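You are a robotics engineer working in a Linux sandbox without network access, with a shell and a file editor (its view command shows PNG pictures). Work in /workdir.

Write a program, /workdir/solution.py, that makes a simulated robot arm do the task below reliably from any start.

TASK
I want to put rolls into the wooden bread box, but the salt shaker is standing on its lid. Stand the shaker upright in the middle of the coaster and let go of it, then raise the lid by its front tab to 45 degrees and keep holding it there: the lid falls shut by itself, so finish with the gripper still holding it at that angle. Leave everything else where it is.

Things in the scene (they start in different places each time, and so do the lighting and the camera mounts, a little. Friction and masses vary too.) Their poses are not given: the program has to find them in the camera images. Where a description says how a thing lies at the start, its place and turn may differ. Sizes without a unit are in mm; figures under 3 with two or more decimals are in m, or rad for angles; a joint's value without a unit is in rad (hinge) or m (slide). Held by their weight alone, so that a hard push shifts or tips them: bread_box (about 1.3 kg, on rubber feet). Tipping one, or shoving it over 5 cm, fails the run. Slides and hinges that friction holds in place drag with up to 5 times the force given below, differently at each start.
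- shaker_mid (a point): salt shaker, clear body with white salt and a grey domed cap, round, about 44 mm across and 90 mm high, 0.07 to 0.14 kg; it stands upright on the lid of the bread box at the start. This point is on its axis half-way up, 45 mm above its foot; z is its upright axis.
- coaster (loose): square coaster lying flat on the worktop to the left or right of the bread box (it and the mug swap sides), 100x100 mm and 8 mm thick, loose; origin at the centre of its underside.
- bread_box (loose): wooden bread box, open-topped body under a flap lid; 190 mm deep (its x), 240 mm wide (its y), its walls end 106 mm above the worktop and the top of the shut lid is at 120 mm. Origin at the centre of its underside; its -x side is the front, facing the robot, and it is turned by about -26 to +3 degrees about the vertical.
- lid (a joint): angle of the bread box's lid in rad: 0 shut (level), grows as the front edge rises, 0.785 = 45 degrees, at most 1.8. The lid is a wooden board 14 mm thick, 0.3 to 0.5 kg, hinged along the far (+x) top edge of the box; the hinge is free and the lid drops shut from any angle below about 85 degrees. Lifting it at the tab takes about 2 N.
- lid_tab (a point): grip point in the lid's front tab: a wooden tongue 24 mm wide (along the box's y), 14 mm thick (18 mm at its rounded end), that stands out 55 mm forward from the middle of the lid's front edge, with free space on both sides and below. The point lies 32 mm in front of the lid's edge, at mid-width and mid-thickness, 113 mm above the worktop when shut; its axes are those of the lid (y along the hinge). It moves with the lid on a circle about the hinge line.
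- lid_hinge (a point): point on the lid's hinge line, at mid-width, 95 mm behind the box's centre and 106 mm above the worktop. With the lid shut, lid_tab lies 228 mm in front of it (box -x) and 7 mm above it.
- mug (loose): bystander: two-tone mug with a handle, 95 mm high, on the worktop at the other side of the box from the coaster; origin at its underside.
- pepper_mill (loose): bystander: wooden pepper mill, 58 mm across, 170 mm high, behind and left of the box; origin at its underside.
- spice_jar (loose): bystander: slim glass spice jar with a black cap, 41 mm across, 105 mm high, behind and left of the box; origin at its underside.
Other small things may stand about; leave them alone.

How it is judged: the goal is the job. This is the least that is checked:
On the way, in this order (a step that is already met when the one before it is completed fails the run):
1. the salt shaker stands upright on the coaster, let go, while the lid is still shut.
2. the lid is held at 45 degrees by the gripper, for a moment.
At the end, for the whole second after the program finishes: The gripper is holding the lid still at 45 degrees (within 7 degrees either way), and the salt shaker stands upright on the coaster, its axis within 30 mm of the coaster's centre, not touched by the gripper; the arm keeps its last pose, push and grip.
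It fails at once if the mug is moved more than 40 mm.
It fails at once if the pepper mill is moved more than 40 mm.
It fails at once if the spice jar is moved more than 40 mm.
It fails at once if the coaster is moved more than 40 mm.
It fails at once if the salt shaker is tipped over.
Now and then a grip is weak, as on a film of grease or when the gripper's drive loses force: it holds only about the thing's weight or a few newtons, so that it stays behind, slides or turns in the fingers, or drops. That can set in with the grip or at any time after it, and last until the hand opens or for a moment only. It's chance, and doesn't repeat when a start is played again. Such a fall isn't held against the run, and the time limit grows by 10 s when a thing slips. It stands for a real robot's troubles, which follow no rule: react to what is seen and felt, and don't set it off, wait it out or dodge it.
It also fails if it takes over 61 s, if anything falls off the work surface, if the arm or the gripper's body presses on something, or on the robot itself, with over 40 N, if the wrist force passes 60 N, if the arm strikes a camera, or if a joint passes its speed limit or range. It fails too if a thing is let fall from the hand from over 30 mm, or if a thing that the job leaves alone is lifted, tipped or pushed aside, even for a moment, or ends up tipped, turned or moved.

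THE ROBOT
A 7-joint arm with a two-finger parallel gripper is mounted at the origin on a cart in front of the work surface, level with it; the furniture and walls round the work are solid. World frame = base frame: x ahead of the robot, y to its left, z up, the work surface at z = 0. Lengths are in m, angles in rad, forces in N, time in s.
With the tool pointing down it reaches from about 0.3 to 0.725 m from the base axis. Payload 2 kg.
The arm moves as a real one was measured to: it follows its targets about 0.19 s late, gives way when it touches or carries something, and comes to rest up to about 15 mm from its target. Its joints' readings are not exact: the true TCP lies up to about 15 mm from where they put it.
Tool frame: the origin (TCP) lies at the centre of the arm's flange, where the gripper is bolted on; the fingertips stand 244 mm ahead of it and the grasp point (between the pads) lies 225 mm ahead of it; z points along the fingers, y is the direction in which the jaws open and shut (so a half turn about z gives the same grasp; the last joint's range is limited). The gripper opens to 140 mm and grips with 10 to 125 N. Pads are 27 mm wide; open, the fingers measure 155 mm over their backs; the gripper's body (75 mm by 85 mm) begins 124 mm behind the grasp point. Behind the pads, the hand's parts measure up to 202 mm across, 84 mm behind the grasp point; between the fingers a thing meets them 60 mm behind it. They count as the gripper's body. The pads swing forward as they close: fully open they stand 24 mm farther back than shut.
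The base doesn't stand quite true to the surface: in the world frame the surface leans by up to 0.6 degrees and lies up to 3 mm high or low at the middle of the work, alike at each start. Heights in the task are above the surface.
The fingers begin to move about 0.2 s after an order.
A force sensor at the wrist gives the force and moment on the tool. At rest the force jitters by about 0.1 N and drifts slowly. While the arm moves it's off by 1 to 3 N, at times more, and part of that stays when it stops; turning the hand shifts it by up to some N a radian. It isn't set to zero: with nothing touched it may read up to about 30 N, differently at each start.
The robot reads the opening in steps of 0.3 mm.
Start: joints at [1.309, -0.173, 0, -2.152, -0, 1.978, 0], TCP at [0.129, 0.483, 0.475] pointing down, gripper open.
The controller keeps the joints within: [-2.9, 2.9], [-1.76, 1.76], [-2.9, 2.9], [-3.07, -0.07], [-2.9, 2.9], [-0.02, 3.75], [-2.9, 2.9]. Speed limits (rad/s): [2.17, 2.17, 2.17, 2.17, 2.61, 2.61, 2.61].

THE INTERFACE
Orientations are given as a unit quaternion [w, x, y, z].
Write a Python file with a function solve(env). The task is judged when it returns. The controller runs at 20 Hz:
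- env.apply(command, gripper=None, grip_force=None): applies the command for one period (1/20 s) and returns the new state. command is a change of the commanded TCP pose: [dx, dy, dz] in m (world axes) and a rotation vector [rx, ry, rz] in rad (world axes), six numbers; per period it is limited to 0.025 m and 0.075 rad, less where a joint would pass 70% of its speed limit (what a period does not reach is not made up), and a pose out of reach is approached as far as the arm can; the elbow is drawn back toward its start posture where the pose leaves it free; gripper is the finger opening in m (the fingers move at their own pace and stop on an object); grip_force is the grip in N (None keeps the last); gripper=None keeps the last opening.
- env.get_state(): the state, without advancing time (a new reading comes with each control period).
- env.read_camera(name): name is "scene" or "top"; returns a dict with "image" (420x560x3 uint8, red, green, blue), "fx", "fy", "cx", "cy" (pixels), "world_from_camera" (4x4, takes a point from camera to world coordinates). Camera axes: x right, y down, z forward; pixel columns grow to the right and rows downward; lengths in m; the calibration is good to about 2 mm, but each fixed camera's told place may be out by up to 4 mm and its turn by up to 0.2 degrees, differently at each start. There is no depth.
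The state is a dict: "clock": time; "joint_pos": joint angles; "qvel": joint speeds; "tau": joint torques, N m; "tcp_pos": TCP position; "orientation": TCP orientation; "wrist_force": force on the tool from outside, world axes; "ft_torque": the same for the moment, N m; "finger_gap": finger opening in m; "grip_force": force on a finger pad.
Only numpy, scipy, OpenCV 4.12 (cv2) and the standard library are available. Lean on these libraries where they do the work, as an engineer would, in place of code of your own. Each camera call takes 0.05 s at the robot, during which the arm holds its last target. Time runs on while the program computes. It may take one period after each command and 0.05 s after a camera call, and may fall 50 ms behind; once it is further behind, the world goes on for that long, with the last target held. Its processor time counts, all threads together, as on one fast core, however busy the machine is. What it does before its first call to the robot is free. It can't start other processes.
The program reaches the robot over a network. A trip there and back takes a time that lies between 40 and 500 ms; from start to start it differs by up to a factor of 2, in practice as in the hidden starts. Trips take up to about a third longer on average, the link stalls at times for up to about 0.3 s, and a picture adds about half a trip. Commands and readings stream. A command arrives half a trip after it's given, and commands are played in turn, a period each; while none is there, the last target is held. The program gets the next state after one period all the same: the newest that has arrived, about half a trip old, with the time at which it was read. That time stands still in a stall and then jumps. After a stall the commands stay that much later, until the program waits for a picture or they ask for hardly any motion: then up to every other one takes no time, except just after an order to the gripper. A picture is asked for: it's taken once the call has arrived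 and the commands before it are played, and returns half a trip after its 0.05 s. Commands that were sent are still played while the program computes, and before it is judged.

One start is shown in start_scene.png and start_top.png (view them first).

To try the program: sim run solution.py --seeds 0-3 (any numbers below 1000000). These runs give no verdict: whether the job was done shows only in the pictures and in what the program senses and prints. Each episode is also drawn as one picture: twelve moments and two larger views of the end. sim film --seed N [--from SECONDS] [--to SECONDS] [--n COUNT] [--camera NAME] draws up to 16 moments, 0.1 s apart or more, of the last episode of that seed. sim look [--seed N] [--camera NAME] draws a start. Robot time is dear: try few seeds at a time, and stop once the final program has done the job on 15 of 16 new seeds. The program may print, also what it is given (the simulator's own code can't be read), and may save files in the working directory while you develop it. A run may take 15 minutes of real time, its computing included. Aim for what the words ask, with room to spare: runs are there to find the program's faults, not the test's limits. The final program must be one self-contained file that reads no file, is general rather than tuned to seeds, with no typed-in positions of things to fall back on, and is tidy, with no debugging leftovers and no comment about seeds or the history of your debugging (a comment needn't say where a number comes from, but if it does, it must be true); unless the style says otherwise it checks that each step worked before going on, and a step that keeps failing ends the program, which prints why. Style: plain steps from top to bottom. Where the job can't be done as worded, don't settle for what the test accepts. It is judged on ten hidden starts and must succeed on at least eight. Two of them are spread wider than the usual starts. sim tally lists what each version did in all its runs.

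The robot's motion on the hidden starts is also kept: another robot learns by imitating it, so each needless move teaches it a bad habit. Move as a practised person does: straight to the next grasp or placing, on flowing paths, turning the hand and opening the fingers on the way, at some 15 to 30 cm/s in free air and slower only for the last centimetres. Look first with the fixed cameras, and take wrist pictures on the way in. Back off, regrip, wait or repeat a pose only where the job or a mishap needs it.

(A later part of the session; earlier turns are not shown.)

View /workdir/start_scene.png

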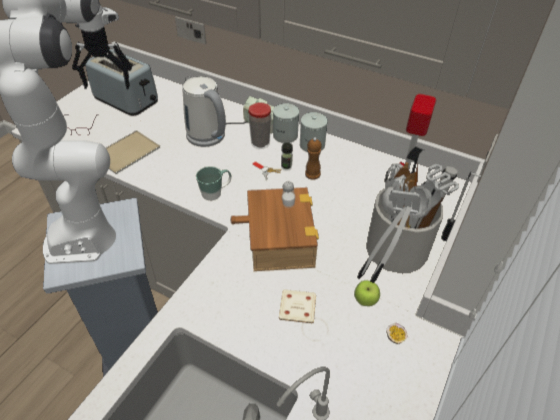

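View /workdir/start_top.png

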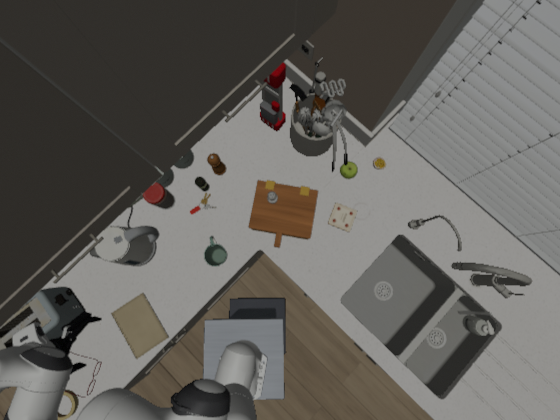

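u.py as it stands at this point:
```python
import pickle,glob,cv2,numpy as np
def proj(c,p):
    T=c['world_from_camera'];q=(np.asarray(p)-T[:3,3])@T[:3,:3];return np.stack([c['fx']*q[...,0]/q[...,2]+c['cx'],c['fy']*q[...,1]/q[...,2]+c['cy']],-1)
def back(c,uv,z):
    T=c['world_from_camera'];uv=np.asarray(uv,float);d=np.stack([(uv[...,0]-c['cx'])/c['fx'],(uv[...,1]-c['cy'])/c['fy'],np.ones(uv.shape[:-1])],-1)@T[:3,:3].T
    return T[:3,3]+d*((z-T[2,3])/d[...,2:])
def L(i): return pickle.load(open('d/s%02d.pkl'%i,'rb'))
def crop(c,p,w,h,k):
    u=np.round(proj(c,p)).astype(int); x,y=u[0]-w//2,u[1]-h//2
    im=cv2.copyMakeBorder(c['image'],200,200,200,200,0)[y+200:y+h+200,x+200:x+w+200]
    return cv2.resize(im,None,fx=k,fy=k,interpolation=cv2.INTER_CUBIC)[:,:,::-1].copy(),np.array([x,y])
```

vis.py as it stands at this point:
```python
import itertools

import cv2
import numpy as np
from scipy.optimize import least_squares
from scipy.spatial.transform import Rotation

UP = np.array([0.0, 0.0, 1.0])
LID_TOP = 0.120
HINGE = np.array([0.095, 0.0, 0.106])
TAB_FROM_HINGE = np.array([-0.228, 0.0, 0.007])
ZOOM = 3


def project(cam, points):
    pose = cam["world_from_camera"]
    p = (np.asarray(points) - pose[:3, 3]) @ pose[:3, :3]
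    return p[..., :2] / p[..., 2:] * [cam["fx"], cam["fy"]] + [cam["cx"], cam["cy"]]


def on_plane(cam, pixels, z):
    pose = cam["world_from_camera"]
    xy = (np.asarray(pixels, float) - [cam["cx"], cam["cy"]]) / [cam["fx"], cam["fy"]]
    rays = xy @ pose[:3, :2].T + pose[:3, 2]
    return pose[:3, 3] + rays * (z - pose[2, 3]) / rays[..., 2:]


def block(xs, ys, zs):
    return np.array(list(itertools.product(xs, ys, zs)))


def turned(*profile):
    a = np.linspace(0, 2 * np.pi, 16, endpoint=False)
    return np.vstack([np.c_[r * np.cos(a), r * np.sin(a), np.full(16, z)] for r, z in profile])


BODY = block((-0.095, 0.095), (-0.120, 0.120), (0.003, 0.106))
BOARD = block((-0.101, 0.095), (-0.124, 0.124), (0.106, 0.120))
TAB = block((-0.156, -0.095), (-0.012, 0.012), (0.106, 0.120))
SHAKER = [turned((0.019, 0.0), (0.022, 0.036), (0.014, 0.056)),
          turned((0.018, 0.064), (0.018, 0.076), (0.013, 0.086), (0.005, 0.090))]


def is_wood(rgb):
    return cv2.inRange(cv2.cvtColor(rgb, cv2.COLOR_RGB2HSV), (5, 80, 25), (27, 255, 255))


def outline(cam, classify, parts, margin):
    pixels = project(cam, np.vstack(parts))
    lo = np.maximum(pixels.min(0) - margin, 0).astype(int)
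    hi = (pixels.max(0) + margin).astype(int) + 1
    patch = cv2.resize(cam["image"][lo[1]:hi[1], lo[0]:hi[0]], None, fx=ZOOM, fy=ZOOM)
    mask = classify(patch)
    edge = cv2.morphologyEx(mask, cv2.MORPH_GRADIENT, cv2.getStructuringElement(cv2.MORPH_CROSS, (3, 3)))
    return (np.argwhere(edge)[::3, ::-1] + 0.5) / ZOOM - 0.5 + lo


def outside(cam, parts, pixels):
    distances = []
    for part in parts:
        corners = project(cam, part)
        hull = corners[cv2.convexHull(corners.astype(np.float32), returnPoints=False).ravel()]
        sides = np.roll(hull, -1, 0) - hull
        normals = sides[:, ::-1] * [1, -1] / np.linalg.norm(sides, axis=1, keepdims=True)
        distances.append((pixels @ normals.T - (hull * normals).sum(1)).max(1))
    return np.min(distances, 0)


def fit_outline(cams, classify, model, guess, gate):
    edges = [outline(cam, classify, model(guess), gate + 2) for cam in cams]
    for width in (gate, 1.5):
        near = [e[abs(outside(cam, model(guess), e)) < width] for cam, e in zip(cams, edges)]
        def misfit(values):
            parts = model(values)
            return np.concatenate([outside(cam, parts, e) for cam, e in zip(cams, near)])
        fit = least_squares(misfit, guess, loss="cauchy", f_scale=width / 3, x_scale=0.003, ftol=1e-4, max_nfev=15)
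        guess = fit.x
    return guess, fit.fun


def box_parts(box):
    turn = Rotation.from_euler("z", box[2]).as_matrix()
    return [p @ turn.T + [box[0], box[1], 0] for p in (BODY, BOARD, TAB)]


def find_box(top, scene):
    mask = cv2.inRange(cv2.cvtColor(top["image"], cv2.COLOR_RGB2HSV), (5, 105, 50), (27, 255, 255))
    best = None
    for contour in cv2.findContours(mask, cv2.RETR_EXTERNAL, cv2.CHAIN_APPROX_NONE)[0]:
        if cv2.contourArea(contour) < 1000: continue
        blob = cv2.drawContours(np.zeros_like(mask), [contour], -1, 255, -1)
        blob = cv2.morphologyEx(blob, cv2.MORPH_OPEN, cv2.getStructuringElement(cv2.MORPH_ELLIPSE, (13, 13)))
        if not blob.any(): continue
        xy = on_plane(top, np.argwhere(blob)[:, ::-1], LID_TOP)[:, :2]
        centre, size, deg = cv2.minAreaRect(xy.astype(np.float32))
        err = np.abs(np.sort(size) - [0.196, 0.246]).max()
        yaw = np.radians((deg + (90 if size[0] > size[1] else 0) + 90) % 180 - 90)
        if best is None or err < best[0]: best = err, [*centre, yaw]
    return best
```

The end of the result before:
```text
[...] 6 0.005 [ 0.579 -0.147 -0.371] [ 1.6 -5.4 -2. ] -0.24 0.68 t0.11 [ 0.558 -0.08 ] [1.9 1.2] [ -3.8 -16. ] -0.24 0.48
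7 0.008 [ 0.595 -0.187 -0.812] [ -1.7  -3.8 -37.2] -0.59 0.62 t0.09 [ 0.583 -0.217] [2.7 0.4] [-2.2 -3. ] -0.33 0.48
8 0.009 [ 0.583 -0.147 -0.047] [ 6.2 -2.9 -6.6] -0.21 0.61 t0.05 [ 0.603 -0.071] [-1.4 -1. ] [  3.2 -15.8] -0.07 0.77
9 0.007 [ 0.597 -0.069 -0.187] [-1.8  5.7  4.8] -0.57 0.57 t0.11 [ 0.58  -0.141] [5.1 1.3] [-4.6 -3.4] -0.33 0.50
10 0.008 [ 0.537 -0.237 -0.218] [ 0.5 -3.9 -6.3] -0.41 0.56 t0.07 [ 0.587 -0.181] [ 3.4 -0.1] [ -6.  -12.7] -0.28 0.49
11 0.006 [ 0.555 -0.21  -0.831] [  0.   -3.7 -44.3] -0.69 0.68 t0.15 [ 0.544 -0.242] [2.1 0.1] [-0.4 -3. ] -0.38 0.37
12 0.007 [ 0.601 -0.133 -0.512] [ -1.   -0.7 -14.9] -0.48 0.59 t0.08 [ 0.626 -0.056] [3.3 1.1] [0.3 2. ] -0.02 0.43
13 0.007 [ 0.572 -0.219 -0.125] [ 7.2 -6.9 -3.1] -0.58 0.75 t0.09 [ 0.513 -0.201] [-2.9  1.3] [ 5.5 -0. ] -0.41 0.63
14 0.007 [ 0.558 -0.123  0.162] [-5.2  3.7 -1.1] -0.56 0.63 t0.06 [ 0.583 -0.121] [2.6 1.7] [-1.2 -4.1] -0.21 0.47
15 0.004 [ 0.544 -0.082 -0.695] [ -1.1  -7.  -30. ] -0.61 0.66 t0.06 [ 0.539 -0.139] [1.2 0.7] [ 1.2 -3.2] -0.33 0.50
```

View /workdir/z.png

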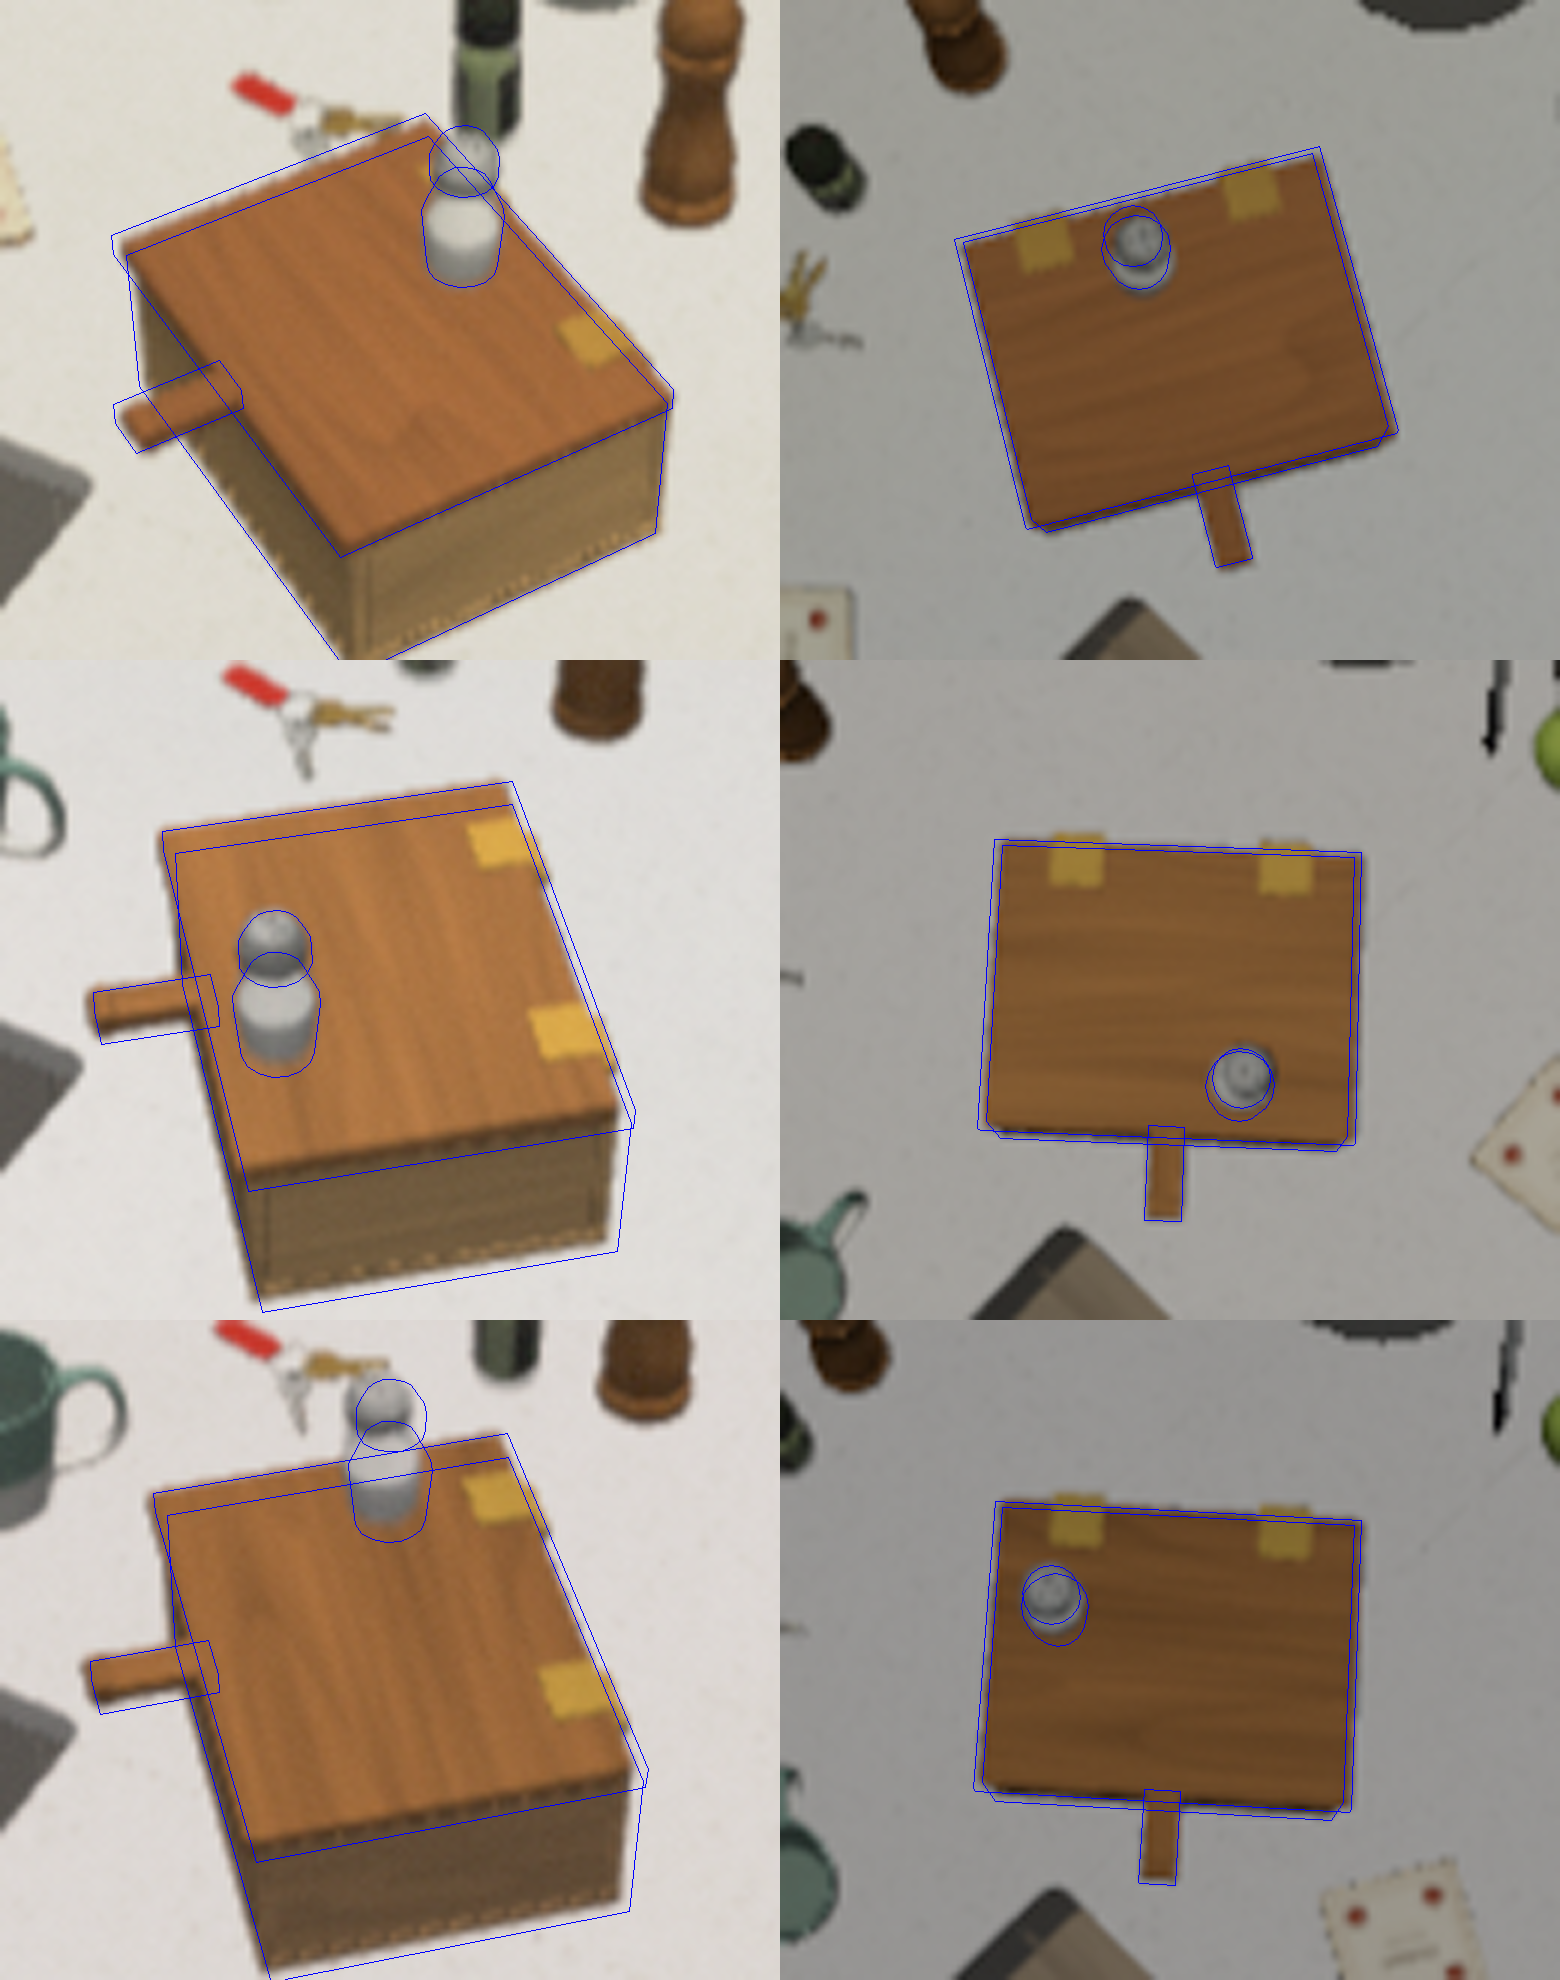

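```bash
cd /workdir; sed -i 's/(-0.124, 0.124)/(-0.120, 0.120)/' vis.py; cat vis.py > ex1.py; cat >> ex1.py <<'E'
import pickle,time
def solve(env):
    log=[];pics=[]
    top=env.read_camera('top');sc=env.read_camera('scene')
    s=env.get_state()
    pics.append((s,top,sc))
    e,g=find_box(top,sc);b,f=fit_outline([top,sc],is_wood,box_parts,g,4)
    P=s['tcp_pos'].copy();R=Rotation.from_quat(s['orientation'],scalar_first=True)
    def go(g1,R1,T,grip=None,hold=25,pic=True):
        nonlocal P,R
        g0=P+R.apply([0,0,.225]);R0=R;rv=(R1*R0.inv()).as_rotvec();n=int(T*20)
        for k in range(1,n+hold+1):
            u=min(k/n,1);u=u*u*(3-2*u)
            Rk=Rotation.from_rotvec(rv*u)*R0;Pk=g0+(np.array(g1)-g0)*u-Rk.apply([0,0,.225])
            s=env.apply(np.r_[Pk-P,(Rk*R.inv()).as_rotvec()],gripper=grip);P,R=Pk,Rk
            log.append((P,R.as_quat(),s))
        if pic: pics.append((s,env.read_camera('top'),env.read_camera('scene')))
    def H(yaw,tilt=0): return Rotation.from_euler('z',yaw)*Rotation.from_euler('y',tilt)*Rotation.from_euler('x',np.pi)
    go([.35,.2,.3],H(np.pi/2),1.8,.09,0,False)
    go([b[0],b[1],.26],H(np.pi/2+b[2]),2.2,.09)
    go([.42,.15,.15],H(np.pi/2+b[2]),2,.044)
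    Rb=Rotation.from_euler('z',b[2]);tab=Rb.apply(HINGE+TAB_FROM_HINGE)+[b[0],b[1],0]
    go(tab+[-.02,0,.09],H(b[2],-.4),2,.07)
    go(Rb.apply(HINGE+Rotation.from_euler('y',.785).apply(TAB_FROM_HINGE))+[b[0],b[1],0],H(b[2],.385),2,.024)
    pickle.dump((log,pics,b),open('d/e_%d.pkl'%(time.time()*1000),'wb'))
E
sim run ex1.py --seeds 0,3; ls d pics
```

```text
seed 0: ran (17.51 s)
  peaks (forces smoothed over 0.04 s; joint_speed as a share of its limit): {'wrist_N': 1.14, 'joint_speed': 0.46}
seed 3: ran (17.59 s)
  peaks (forces smoothed over 0.04 s; joint_speed as a share of its limit): {'wrist_N': 1.14, 'joint_speed': 0.45}
seed 0 drawn, picture: /workdir/pics/film_18_0.png
seed 3 drawn, picture: /workdir/pics/film_18_3.png
2 run
d:
e_1799215226844.pkl
e_1799215227405.pkl
s00.pkl
s01.pkl
s02.pkl
s03.pkl
s04.pkl
s05.pkl
s06.pkl
s07.pkl
s08.pkl
s09.pkl
s10.pkl
s11.pkl
s12.pkl
s13.pkl
s14.pkl
s15.pkl

pics:
film_18_0.png
film_18_3.png
look_1.png
```

```bash
cd /workdir; cat > t2.py <<'E'
from u import *
from vis import *
rows=[]
for f in sorted(glob.glob('d/e_*')):
    log,pics,b=pickle.load(open(f,'rb'))
    for j in (2,1):
        row=[]
        for p in pics:
            s=p[0];c=p[j];R=Rotation.from_quat(s['orientation'],scalar_first=True)
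            im,o=crop(c,s['tcp_pos']+R.apply([0,0,.15]),100,120,4)
            g=s['finger_gap']/2
            for q in ([0,0,0],[0,0,.101],[0,g,.244],[0,-g,.244],[0,0,.225]):
                cv2.circle(im,tuple(((proj(c,s['tcp_pos']+R.apply(q))-o+.5)*4).astype(int)),2,(0,0,255),-1)
            row.append(im)
        rows.append(np.hstack(row))
    for k in range(0,len(log),5):
        P,q,s=log[k];R=Rotation.from_quat(s['orientation'],scalar_first=True);Q=Rotation.from_quat(q)
        if len(rows)==2: print(k,'%.2f'%s['clock'],P.round(3),((s['tcp_pos']-P)*1e3).round(1),np.degrees((R*Q.inv()).as_rotvec()).round(1),s['wrist_force'].round(1),'%.4f'%s['finger_gap'],s['joint_pos'].round(2))
cv2.imwrite('z.png',np.vstack(rows))
E
python3 t2.py; python3 -c "import matplotlib"
```

View /workdir/z.png

View /workdir/pics/film_18_0.png

```text
0 0.28 [0.13  0.482 0.476] [-0.5  0.6 -0.1] [ 0.  0. -0.] [ 6.4 -0.1  0.5] 0.1400 [ 1.31 -0.17 -0.   -2.15 -0.    1.98 -0.  ]
5 0.53 [0.146 0.462 0.48 ] [-15.   20.6  -3.6] [ 0.   0.  -1.2] [ 6.  -0.4  0.4] 0.1302 [ 1.31 -0.17 -0.   -2.15  0.    1.98 -0.  ]
10 0.78 [0.179 0.42  0.487] [-29.1  50.7  -9.9] [ 0.2  0.3 -2.7] [ 5.2  1.  -1.4] 0.0901 [ 1.29 -0.19 -0.03 -2.17 -0.    1.98 -0.06]
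15 1.03 [0.222 0.365 0.496] [-32.9  64.9 -11.6] [ 0.1  0.4 -3.7] [ 5.7  1.5 -1.5] 0.0901 [ 1.25 -0.27 -0.09 -2.23 -0.02  1.96 -0.18]
20 1.28 [0.267 0.306 0.507] [-32.8  65.6  -9.9] [ 0.2  0.3 -4.1] [ 7.1 -0.1 -0.1] 0.0901 [ 1.19 -0.38 -0.16 -2.29 -0.06  1.92 -0.34]
25 1.53 [0.308 0.253 0.516] [-28.6  56.6  -8.2] [ 0.4  0.2 -3.9] [ 6.1 -2.1 -0. ] 0.0901 [ 1.12 -0.46 -0.24 -2.33 -0.1   1.88 -0.52]
30 1.78 [0.338 0.215 0.522] [-19.8  39.9  -6.1] [ 0.7  0.1 -3.1] [ 7.2 -0.6  0.1] 0.0901 [ 1.04 -0.51 -0.31 -2.33 -0.14  1.85 -0.69]
35 2.03 [0.35  0.2   0.525] [-6.4 15.7 -5.8] [ 1.1 -0.  -1.8] [ 5.6 -0.4  0.6] 0.0901 [ 0.97 -0.52 -0.34 -2.33 -0.16  1.84 -0.83]
40 2.28 [0.357 0.186 0.524] [-3.9 14.4 -3.3] [ 1.1 -0.2 -0. ] [6.8 0.1 0.2] 0.0901 [ 0.93 -0.52 -0.34 -2.33 -0.16  1.84 -0.89]
45 2.53 [0.375 0.148 0.52 ] [-14.8  38.1   1.2] [ 0.9 -0.4  1.7] [5.6 0.2 1.2] 0.0901 [ 0.88 -0.52 -0.33 -2.33 -0.16  1.84 -0.91]
50 2.78 [0.401 0.094 0.514] [-23.2  54.3   5.8] [ 0.9 -0.4  2.7] [ 6.4 -0.8  0.4] 0.0901 [ 0.79 -0.52 -0.35 -2.33 -0.16  1.84 -0.97]
55 3.03 [0.432 0.029 0.508] [-32.   59.8   5.6] [0.8 0.3 3.4] [ 5.5 -0.9 -0.7] 0.0901 [ 0.68 -0.51 -0.39 -2.33 -0.18  1.84 -1.04]
60 3.28 [ 0.464 -0.038  0.501] [-37.7  61.5   6.2] [1.1 0.2 3.6] [ 8.2 -0.4 -0. ] 0.0901 [ 0.58 -0.46 -0.45 -2.3  -0.18  1.87 -1.13]
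65 3.53 [ 0.495 -0.1    0.495] [-38.8  57.7   6.6] [ 0.3 -0.3  3.6] [5.7 0.9 0.1] 0.0901 [ 0.49 -0.37 -0.51 -2.23 -0.18  1.9  -1.22]
70 3.78 [ 0.519 -0.152  0.489] [-35.9  49.    6.3] [ 0.  -0.2  3. ] [ 7.7 -0.8  1.2] 0.0901 [ 0.4  -0.24 -0.56 -2.13 -0.13  1.92 -1.32]
75 4.03 [ 0.536 -0.186  0.486] [-27.4  33.9   4.9] [-0.  -0.   1.8] [ 7.4 -1.7  0.4] 0.0901 [ 0.31 -0.11 -0.58 -2.02 -0.06  1.93 -1.4 ]
80 4.28 [ 0.54  -0.195  0.485] [-13.2  10.2   0.9] [-0.4  0.1  0.3] [ 7.6 -1.   0.3] 0.0901 [ 0.24 -0.   -0.57 -1.93 -0.01  1.93 -1.45]
85 4.53 [ 0.54  -0.195  0.485] [-4.2  1.5 -2.2] [-0.8  0.2 -0.3] [ 6.2 -0.3  0.1] 0.0901 [ 0.18  0.04 -0.53 -1.89  0.01  1.93 -1.46]
90 4.78 [ 0.54  -0.195  0.485] [-2.4  2.6 -1.9] [-0.8  0.1 -0.1] [ 6.4 -0.3  0.4] 0.0901 [ 0.14  0.04 -0.49 -1.89  0.01  1.93 -1.46]
95 5.03 [ 0.54  -0.195  0.485] [-2.3  2.2 -1.8] [-0.7  0.1 -0.2] [6.4 0.  0.1] 0.0901 [ 0.1   0.04 -0.44 -1.89  0.01  1.93 -1.46]
100 5.28 [ 0.54  -0.195  0.485] [-2.2  2.1 -2. ] [-0.6  0.1 -0.1] [ 6.5 -0.  -0.2] 0.0901 [ 0.06  0.04 -0.41 -1.89  0.01  1.93 -1.46]
105 5.79 [ 0.54  -0.194  0.485] [-1.8  1.2 -2. ] [-0.5  0.  -0.1] [ 6.6 -0.   0.2] 0.0901 [-0.    0.04 -0.35 -1.89  0.01  1.93 -1.46]
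110 6.04 [ 0.533 -0.174  0.478] [  5.8 -17.8   4.4] [-0.5  0.   0. ] [ 6.3 -0.9  0.5] 0.0799 [-0.01  0.04 -0.34 -1.89  0.01  1.93 -1.46]
115 6.29 [ 0.518 -0.131  0.465] [ 22.1 -42.8  11.4] [-0.   0.8  0.7] [ 6.3 -0.2  0.5] 0.0439 [-0.02  0.03 -0.29 -1.91  0.01  1.93 -1.44]
120 6.54 [ 0.498 -0.073  0.446] [ 33.1 -57.   14.1] [0.8 1.2 0.6] [ 6.2 -0.7 -0.4] 0.0439 [-0.02 -0.02 -0.22 -2.01  0.01  1.97 -1.37]
125 6.79 [ 0.476 -0.01   0.426] [ 36.2 -61.3  16.7] [1.1 1.3 0.6] [ 7.7 -0.1 -1.2] 0.0439 [ 0.   -0.09 -0.14 -2.14  0.    2.02 -1.26]
130 7.04 [0.454 0.053 0.406] [ 34.  -56.6  16.5] [0.6 1.4 0.8] [ 7.2 -1.8 -0.2] 0.0439 [ 0.05 -0.16 -0.05 -2.27  0.    2.09 -1.14]
135 7.29 [0.436 0.105 0.389] [ 27.9 -46.4  13.5] [-0.3  1.3  1.2] [ 5.9 -0.6 -0.3] 0.0439 [ 0.1  -0.2   0.03 -2.37  0.    2.14 -1.01]
140 7.54 [0.423 0.14  0.378] [ 19.5 -30.1   8.2] [-0.8  1.1  1.3] [ 7.5 -0.1 -0.3] 0.0439 [ 0.15 -0.21  0.09 -2.43  0.01  2.19 -0.9 ]
145 7.79 [0.42  0.15  0.375] [ 9.2 -8.   1.6] [-0.9  0.9  1.2] [ 5.6 -0.5  0.2] 0.0439 [ 0.2  -0.21  0.12 -2.45  0.02  2.22 -0.83]
150 8.04 [0.42  0.15  0.375] [ 5.5 -0.4 -0.6] [-1.   0.9  1.1] [ 6.6 -0.1  0.3] 0.0439 [ 0.21 -0.21  0.13 -2.46  0.02  2.23 -0.81]
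155 8.29 [0.42  0.15  0.375] [ 5.7 -0.9 -0.6] [-0.9  0.8  1. ] [ 6.6 -0.3  0.2] 0.0439 [ 0.21 -0.21  0.12 -2.46  0.02  2.23 -0.81]
160 8.54 [0.42  0.15  0.375] [ 5.8 -1.1 -0.5] [-0.8  0.9  0.9] [ 6.5 -0.5  0.1] 0.0439 [ 0.22 -0.21  0.12 -2.46  0.02  2.23 -0.81]
165 8.79 [0.42  0.15  0.375] [ 5.7 -0.9 -0.4] [-0.7  0.9  0.9] [6.7 0.  0.1] 0.0439 [ 0.23 -0.21  0.11 -2.46  0.02  2.23 -0.81]
170 9.30 [0.42  0.149 0.375] [ 5.9 -0.2 -0.3] [-0.6  1.   1. ] [ 6.4 -0.   0.3] 0.0439 [ 0.24 -0.21  0.09 -2.46  0.02  2.23 -0.81]
175 9.55 [0.413 0.131 0.378] [12.9 17.  -3.7] [-0.9  2.3  5.6] [ 6.6 -0.1  0.9] 0.0540 [ 0.24 -0.21  0.09 -2.46  0.02  2.23 -0.8 ]
180 9.80 [0.398 0.094 0.384] [24.7 38.4 -9.1] [-1.2  4.2 11.2] [6.2 1.  0.7] 0.0702 [ 0.24 -0.24  0.06 -2.49  0.02  2.26 -0.74]
185 10.05 [0.379 0.047 0.391] [ 33.1  46.3 -10.1] [-1.1  5.4 14.9] [ 7.4  1.1 -0.9] 0.0702 [ 0.19 -0.33  0.03 -2.57  0.02  2.3  -0.62]
190 10.30 [0.358 0.001 0.397] [34.7 44.2 -8.3] [-0.7  5.9 16.6] [ 5.8 -2.1  1.7] 0.0702 [ 0.1  -0.44  0.02 -2.67  0.02  2.36 -0.47]
195 10.55 [ 0.341 -0.04   0.403] [30.  37.4 -6.1] [-0.5  5.7 16.4] [ 6.2 -0.1  1.2] 0.0702 [-0.02 -0.55  0.01 -2.76  0.    2.41 -0.29]
200 10.80 [ 0.329 -0.072  0.407] [21.7 26.9 -4.1] [-0.1  4.8 14.2] [ 5.4 -0.5  0.3] 0.0702 [-0.14 -0.64  0.01 -2.82 -0.01  2.46 -0.13]
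205 11.05 [ 0.323 -0.092  0.41 ] [13.3 15.3 -2.2] [0.4 3.4 9.9] [ 5.9 -1.1  1. ] 0.0702 [-0.25 -0.68  0.02 -2.86 -0.01  2.51  0.02]
210 11.30 [ 0.322 -0.098  0.41 ] [ 7.4  2.1 -0.3] [0.9 1.8 3.8] [ 5.9 -1.9 -0.8] 0.0702 [-0.32 -0.7   0.04 -2.87 -0.02  2.54  0.12]
215 11.55 [ 0.322 -0.098  0.41 ] [ 5.7 -2.7  0.2] [1.1 1.2 1.1] [ 6.1 -1.2  0.2] 0.0702 [-0.34 -0.7   0.05 -2.88 -0.02  2.54  0.15]
220 11.80 [ 0.322 -0.098  0.41 ] [ 5.8 -2.5  0.2] [1.1 1.1 0.9] [ 6.1 -0.9  0.1] 0.0702 [-0.34 -0.7   0.05 -2.88 -0.02  2.54  0.16]
225 12.05 [ 0.322 -0.098  0.41 ] [ 5.8 -2.5  0.2] [1.1 1.1 0.8] [ 6.2 -1.1  0. ] 0.0702 [-0.34 -0.7   0.05 -2.88 -0.02  2.54  0.16]
230 12.30 [ 0.322 -0.098  0.41 ] [ 5.8 -2.4  0.2] [1.  1.1 0.8] [ 6.2 -1.   0.2] 0.0702 [-0.34 -0.7   0.05 -2.88 -0.02  2.54  0.16]
235 12.81 [ 0.322 -0.098  0.41 ] [ 5.4 -2.2 -0. ] [0.9 1.1 0.7] [ 6.3 -0.9  0.2] 0.0702 [-0.34 -0.7   0.05 -2.88 -0.03  2.54  0.16]
240 13.06 [ 0.336 -0.104  0.418] [-8.3  3.9 -7.9] [-0.2 -1.3  0.7] [ 6.3 -1.  -0.2] 0.0600 [-0.34 -0.7   0.05 -2.88 -0.03  2.54  0.16]
245 13.31 [ 0.365 -0.117  0.434] [-32.7  15.5 -17. ] [-2.4 -5.6  0.7] [ 5.1 -1.1  0.1] 0.0240 [-0.34 -0.69  0.05 -2.85 -0.03  2.51  0.16]
250 13.56 [ 0.405 -0.135  0.451] [-49.8  22.8 -14.9] [-3.8 -7.8 -0. ] [ 5.3 -1.5 -1.6] 0.0240 [-0.34 -0.61  0.04 -2.71 -0.03  2.38  0.16]
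255 13.81 [ 0.45  -0.155  0.465] [-57.9  25.1  -9.7] [-4.9 -8.5 -0.4] [ 5.3 -2.2  1.1] 0.0240 [-0.34 -0.46  0.02 -2.51 -0.03  2.2   0.16]
260 14.06 [ 0.494 -0.175  0.475] [-57.6  24.2  -4.5] [-5.2 -8.1 -0.4] [ 3.6 -0.7  1.2] 0.0240 [-0.34 -0.29  0.01 -2.28 -0.02  1.99  0.14]
265 14.31 [ 0.531 -0.192  0.479] [-49.6  21.1  -0.7] [-4.6 -6.9 -0.3] [ 7.3 -0.5 -0. ] 0.0240 [-0.34 -0.1   0.   -2.03 -0.    1.79  0.12]
270 14.56 [ 0.554 -0.202  0.481] [-34.8  15.7   0.3] [-3.6 -4.7 -0.2] [ 6.5 -1.8 -0.2] 0.0240 [-0.34  0.07 -0.   -1.81  0.01  1.61  0.11]
275 14.81 [ 0.561 -0.205  0.481] [-14.1   8.   -1.4] [-2.2 -1.7 -0.2] [ 7.1 -1.7  0.4] 0.0240 [-0.34  0.19 -0.01 -1.63  0.02  1.49  0.11]
280 15.06 [ 0.561 -0.205  0.481] [-2.2  3.6 -3.7] [-1.7 -0.5 -0.1] [ 6.2 -1.8 -0.2] 0.0240 [-0.34  0.25 -0.01 -1.56  0.02  1.45  0.11]
285 15.31 [ 0.561 -0.205  0.481] [-1.   3.  -2.5] [-1.7 -0.4 -0.1] [ 6.1 -1.2  0. ] 0.0240 [-0.34  0.25 -0.01 -1.55  0.02  1.44  0.11]
290 15.56 [ 0.561 -0.205  0.481] [-1.   2.9 -2. ] [-1.7 -0.4 -0.1] [ 6.6 -1.3  0.1] 0.0240 [-0.34  0.25 -0.01 -1.55  0.02  1.44  0.11]
295 15.81 [ 0.561 -0.205  0.481] [-1.   2.7 -2. ] [-1.7 -0.4 -0.1] [ 6.6 -1.3  0. ] 0.0240 [-0.34  0.25 -0.01 -1.55  0.02  1.44  0.11]
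Traceback (most recent call last):
  File "<string>", line 1, in <module>
    import matplotlib
ModuleNotFoundError: No module named 'matplotlib'
```

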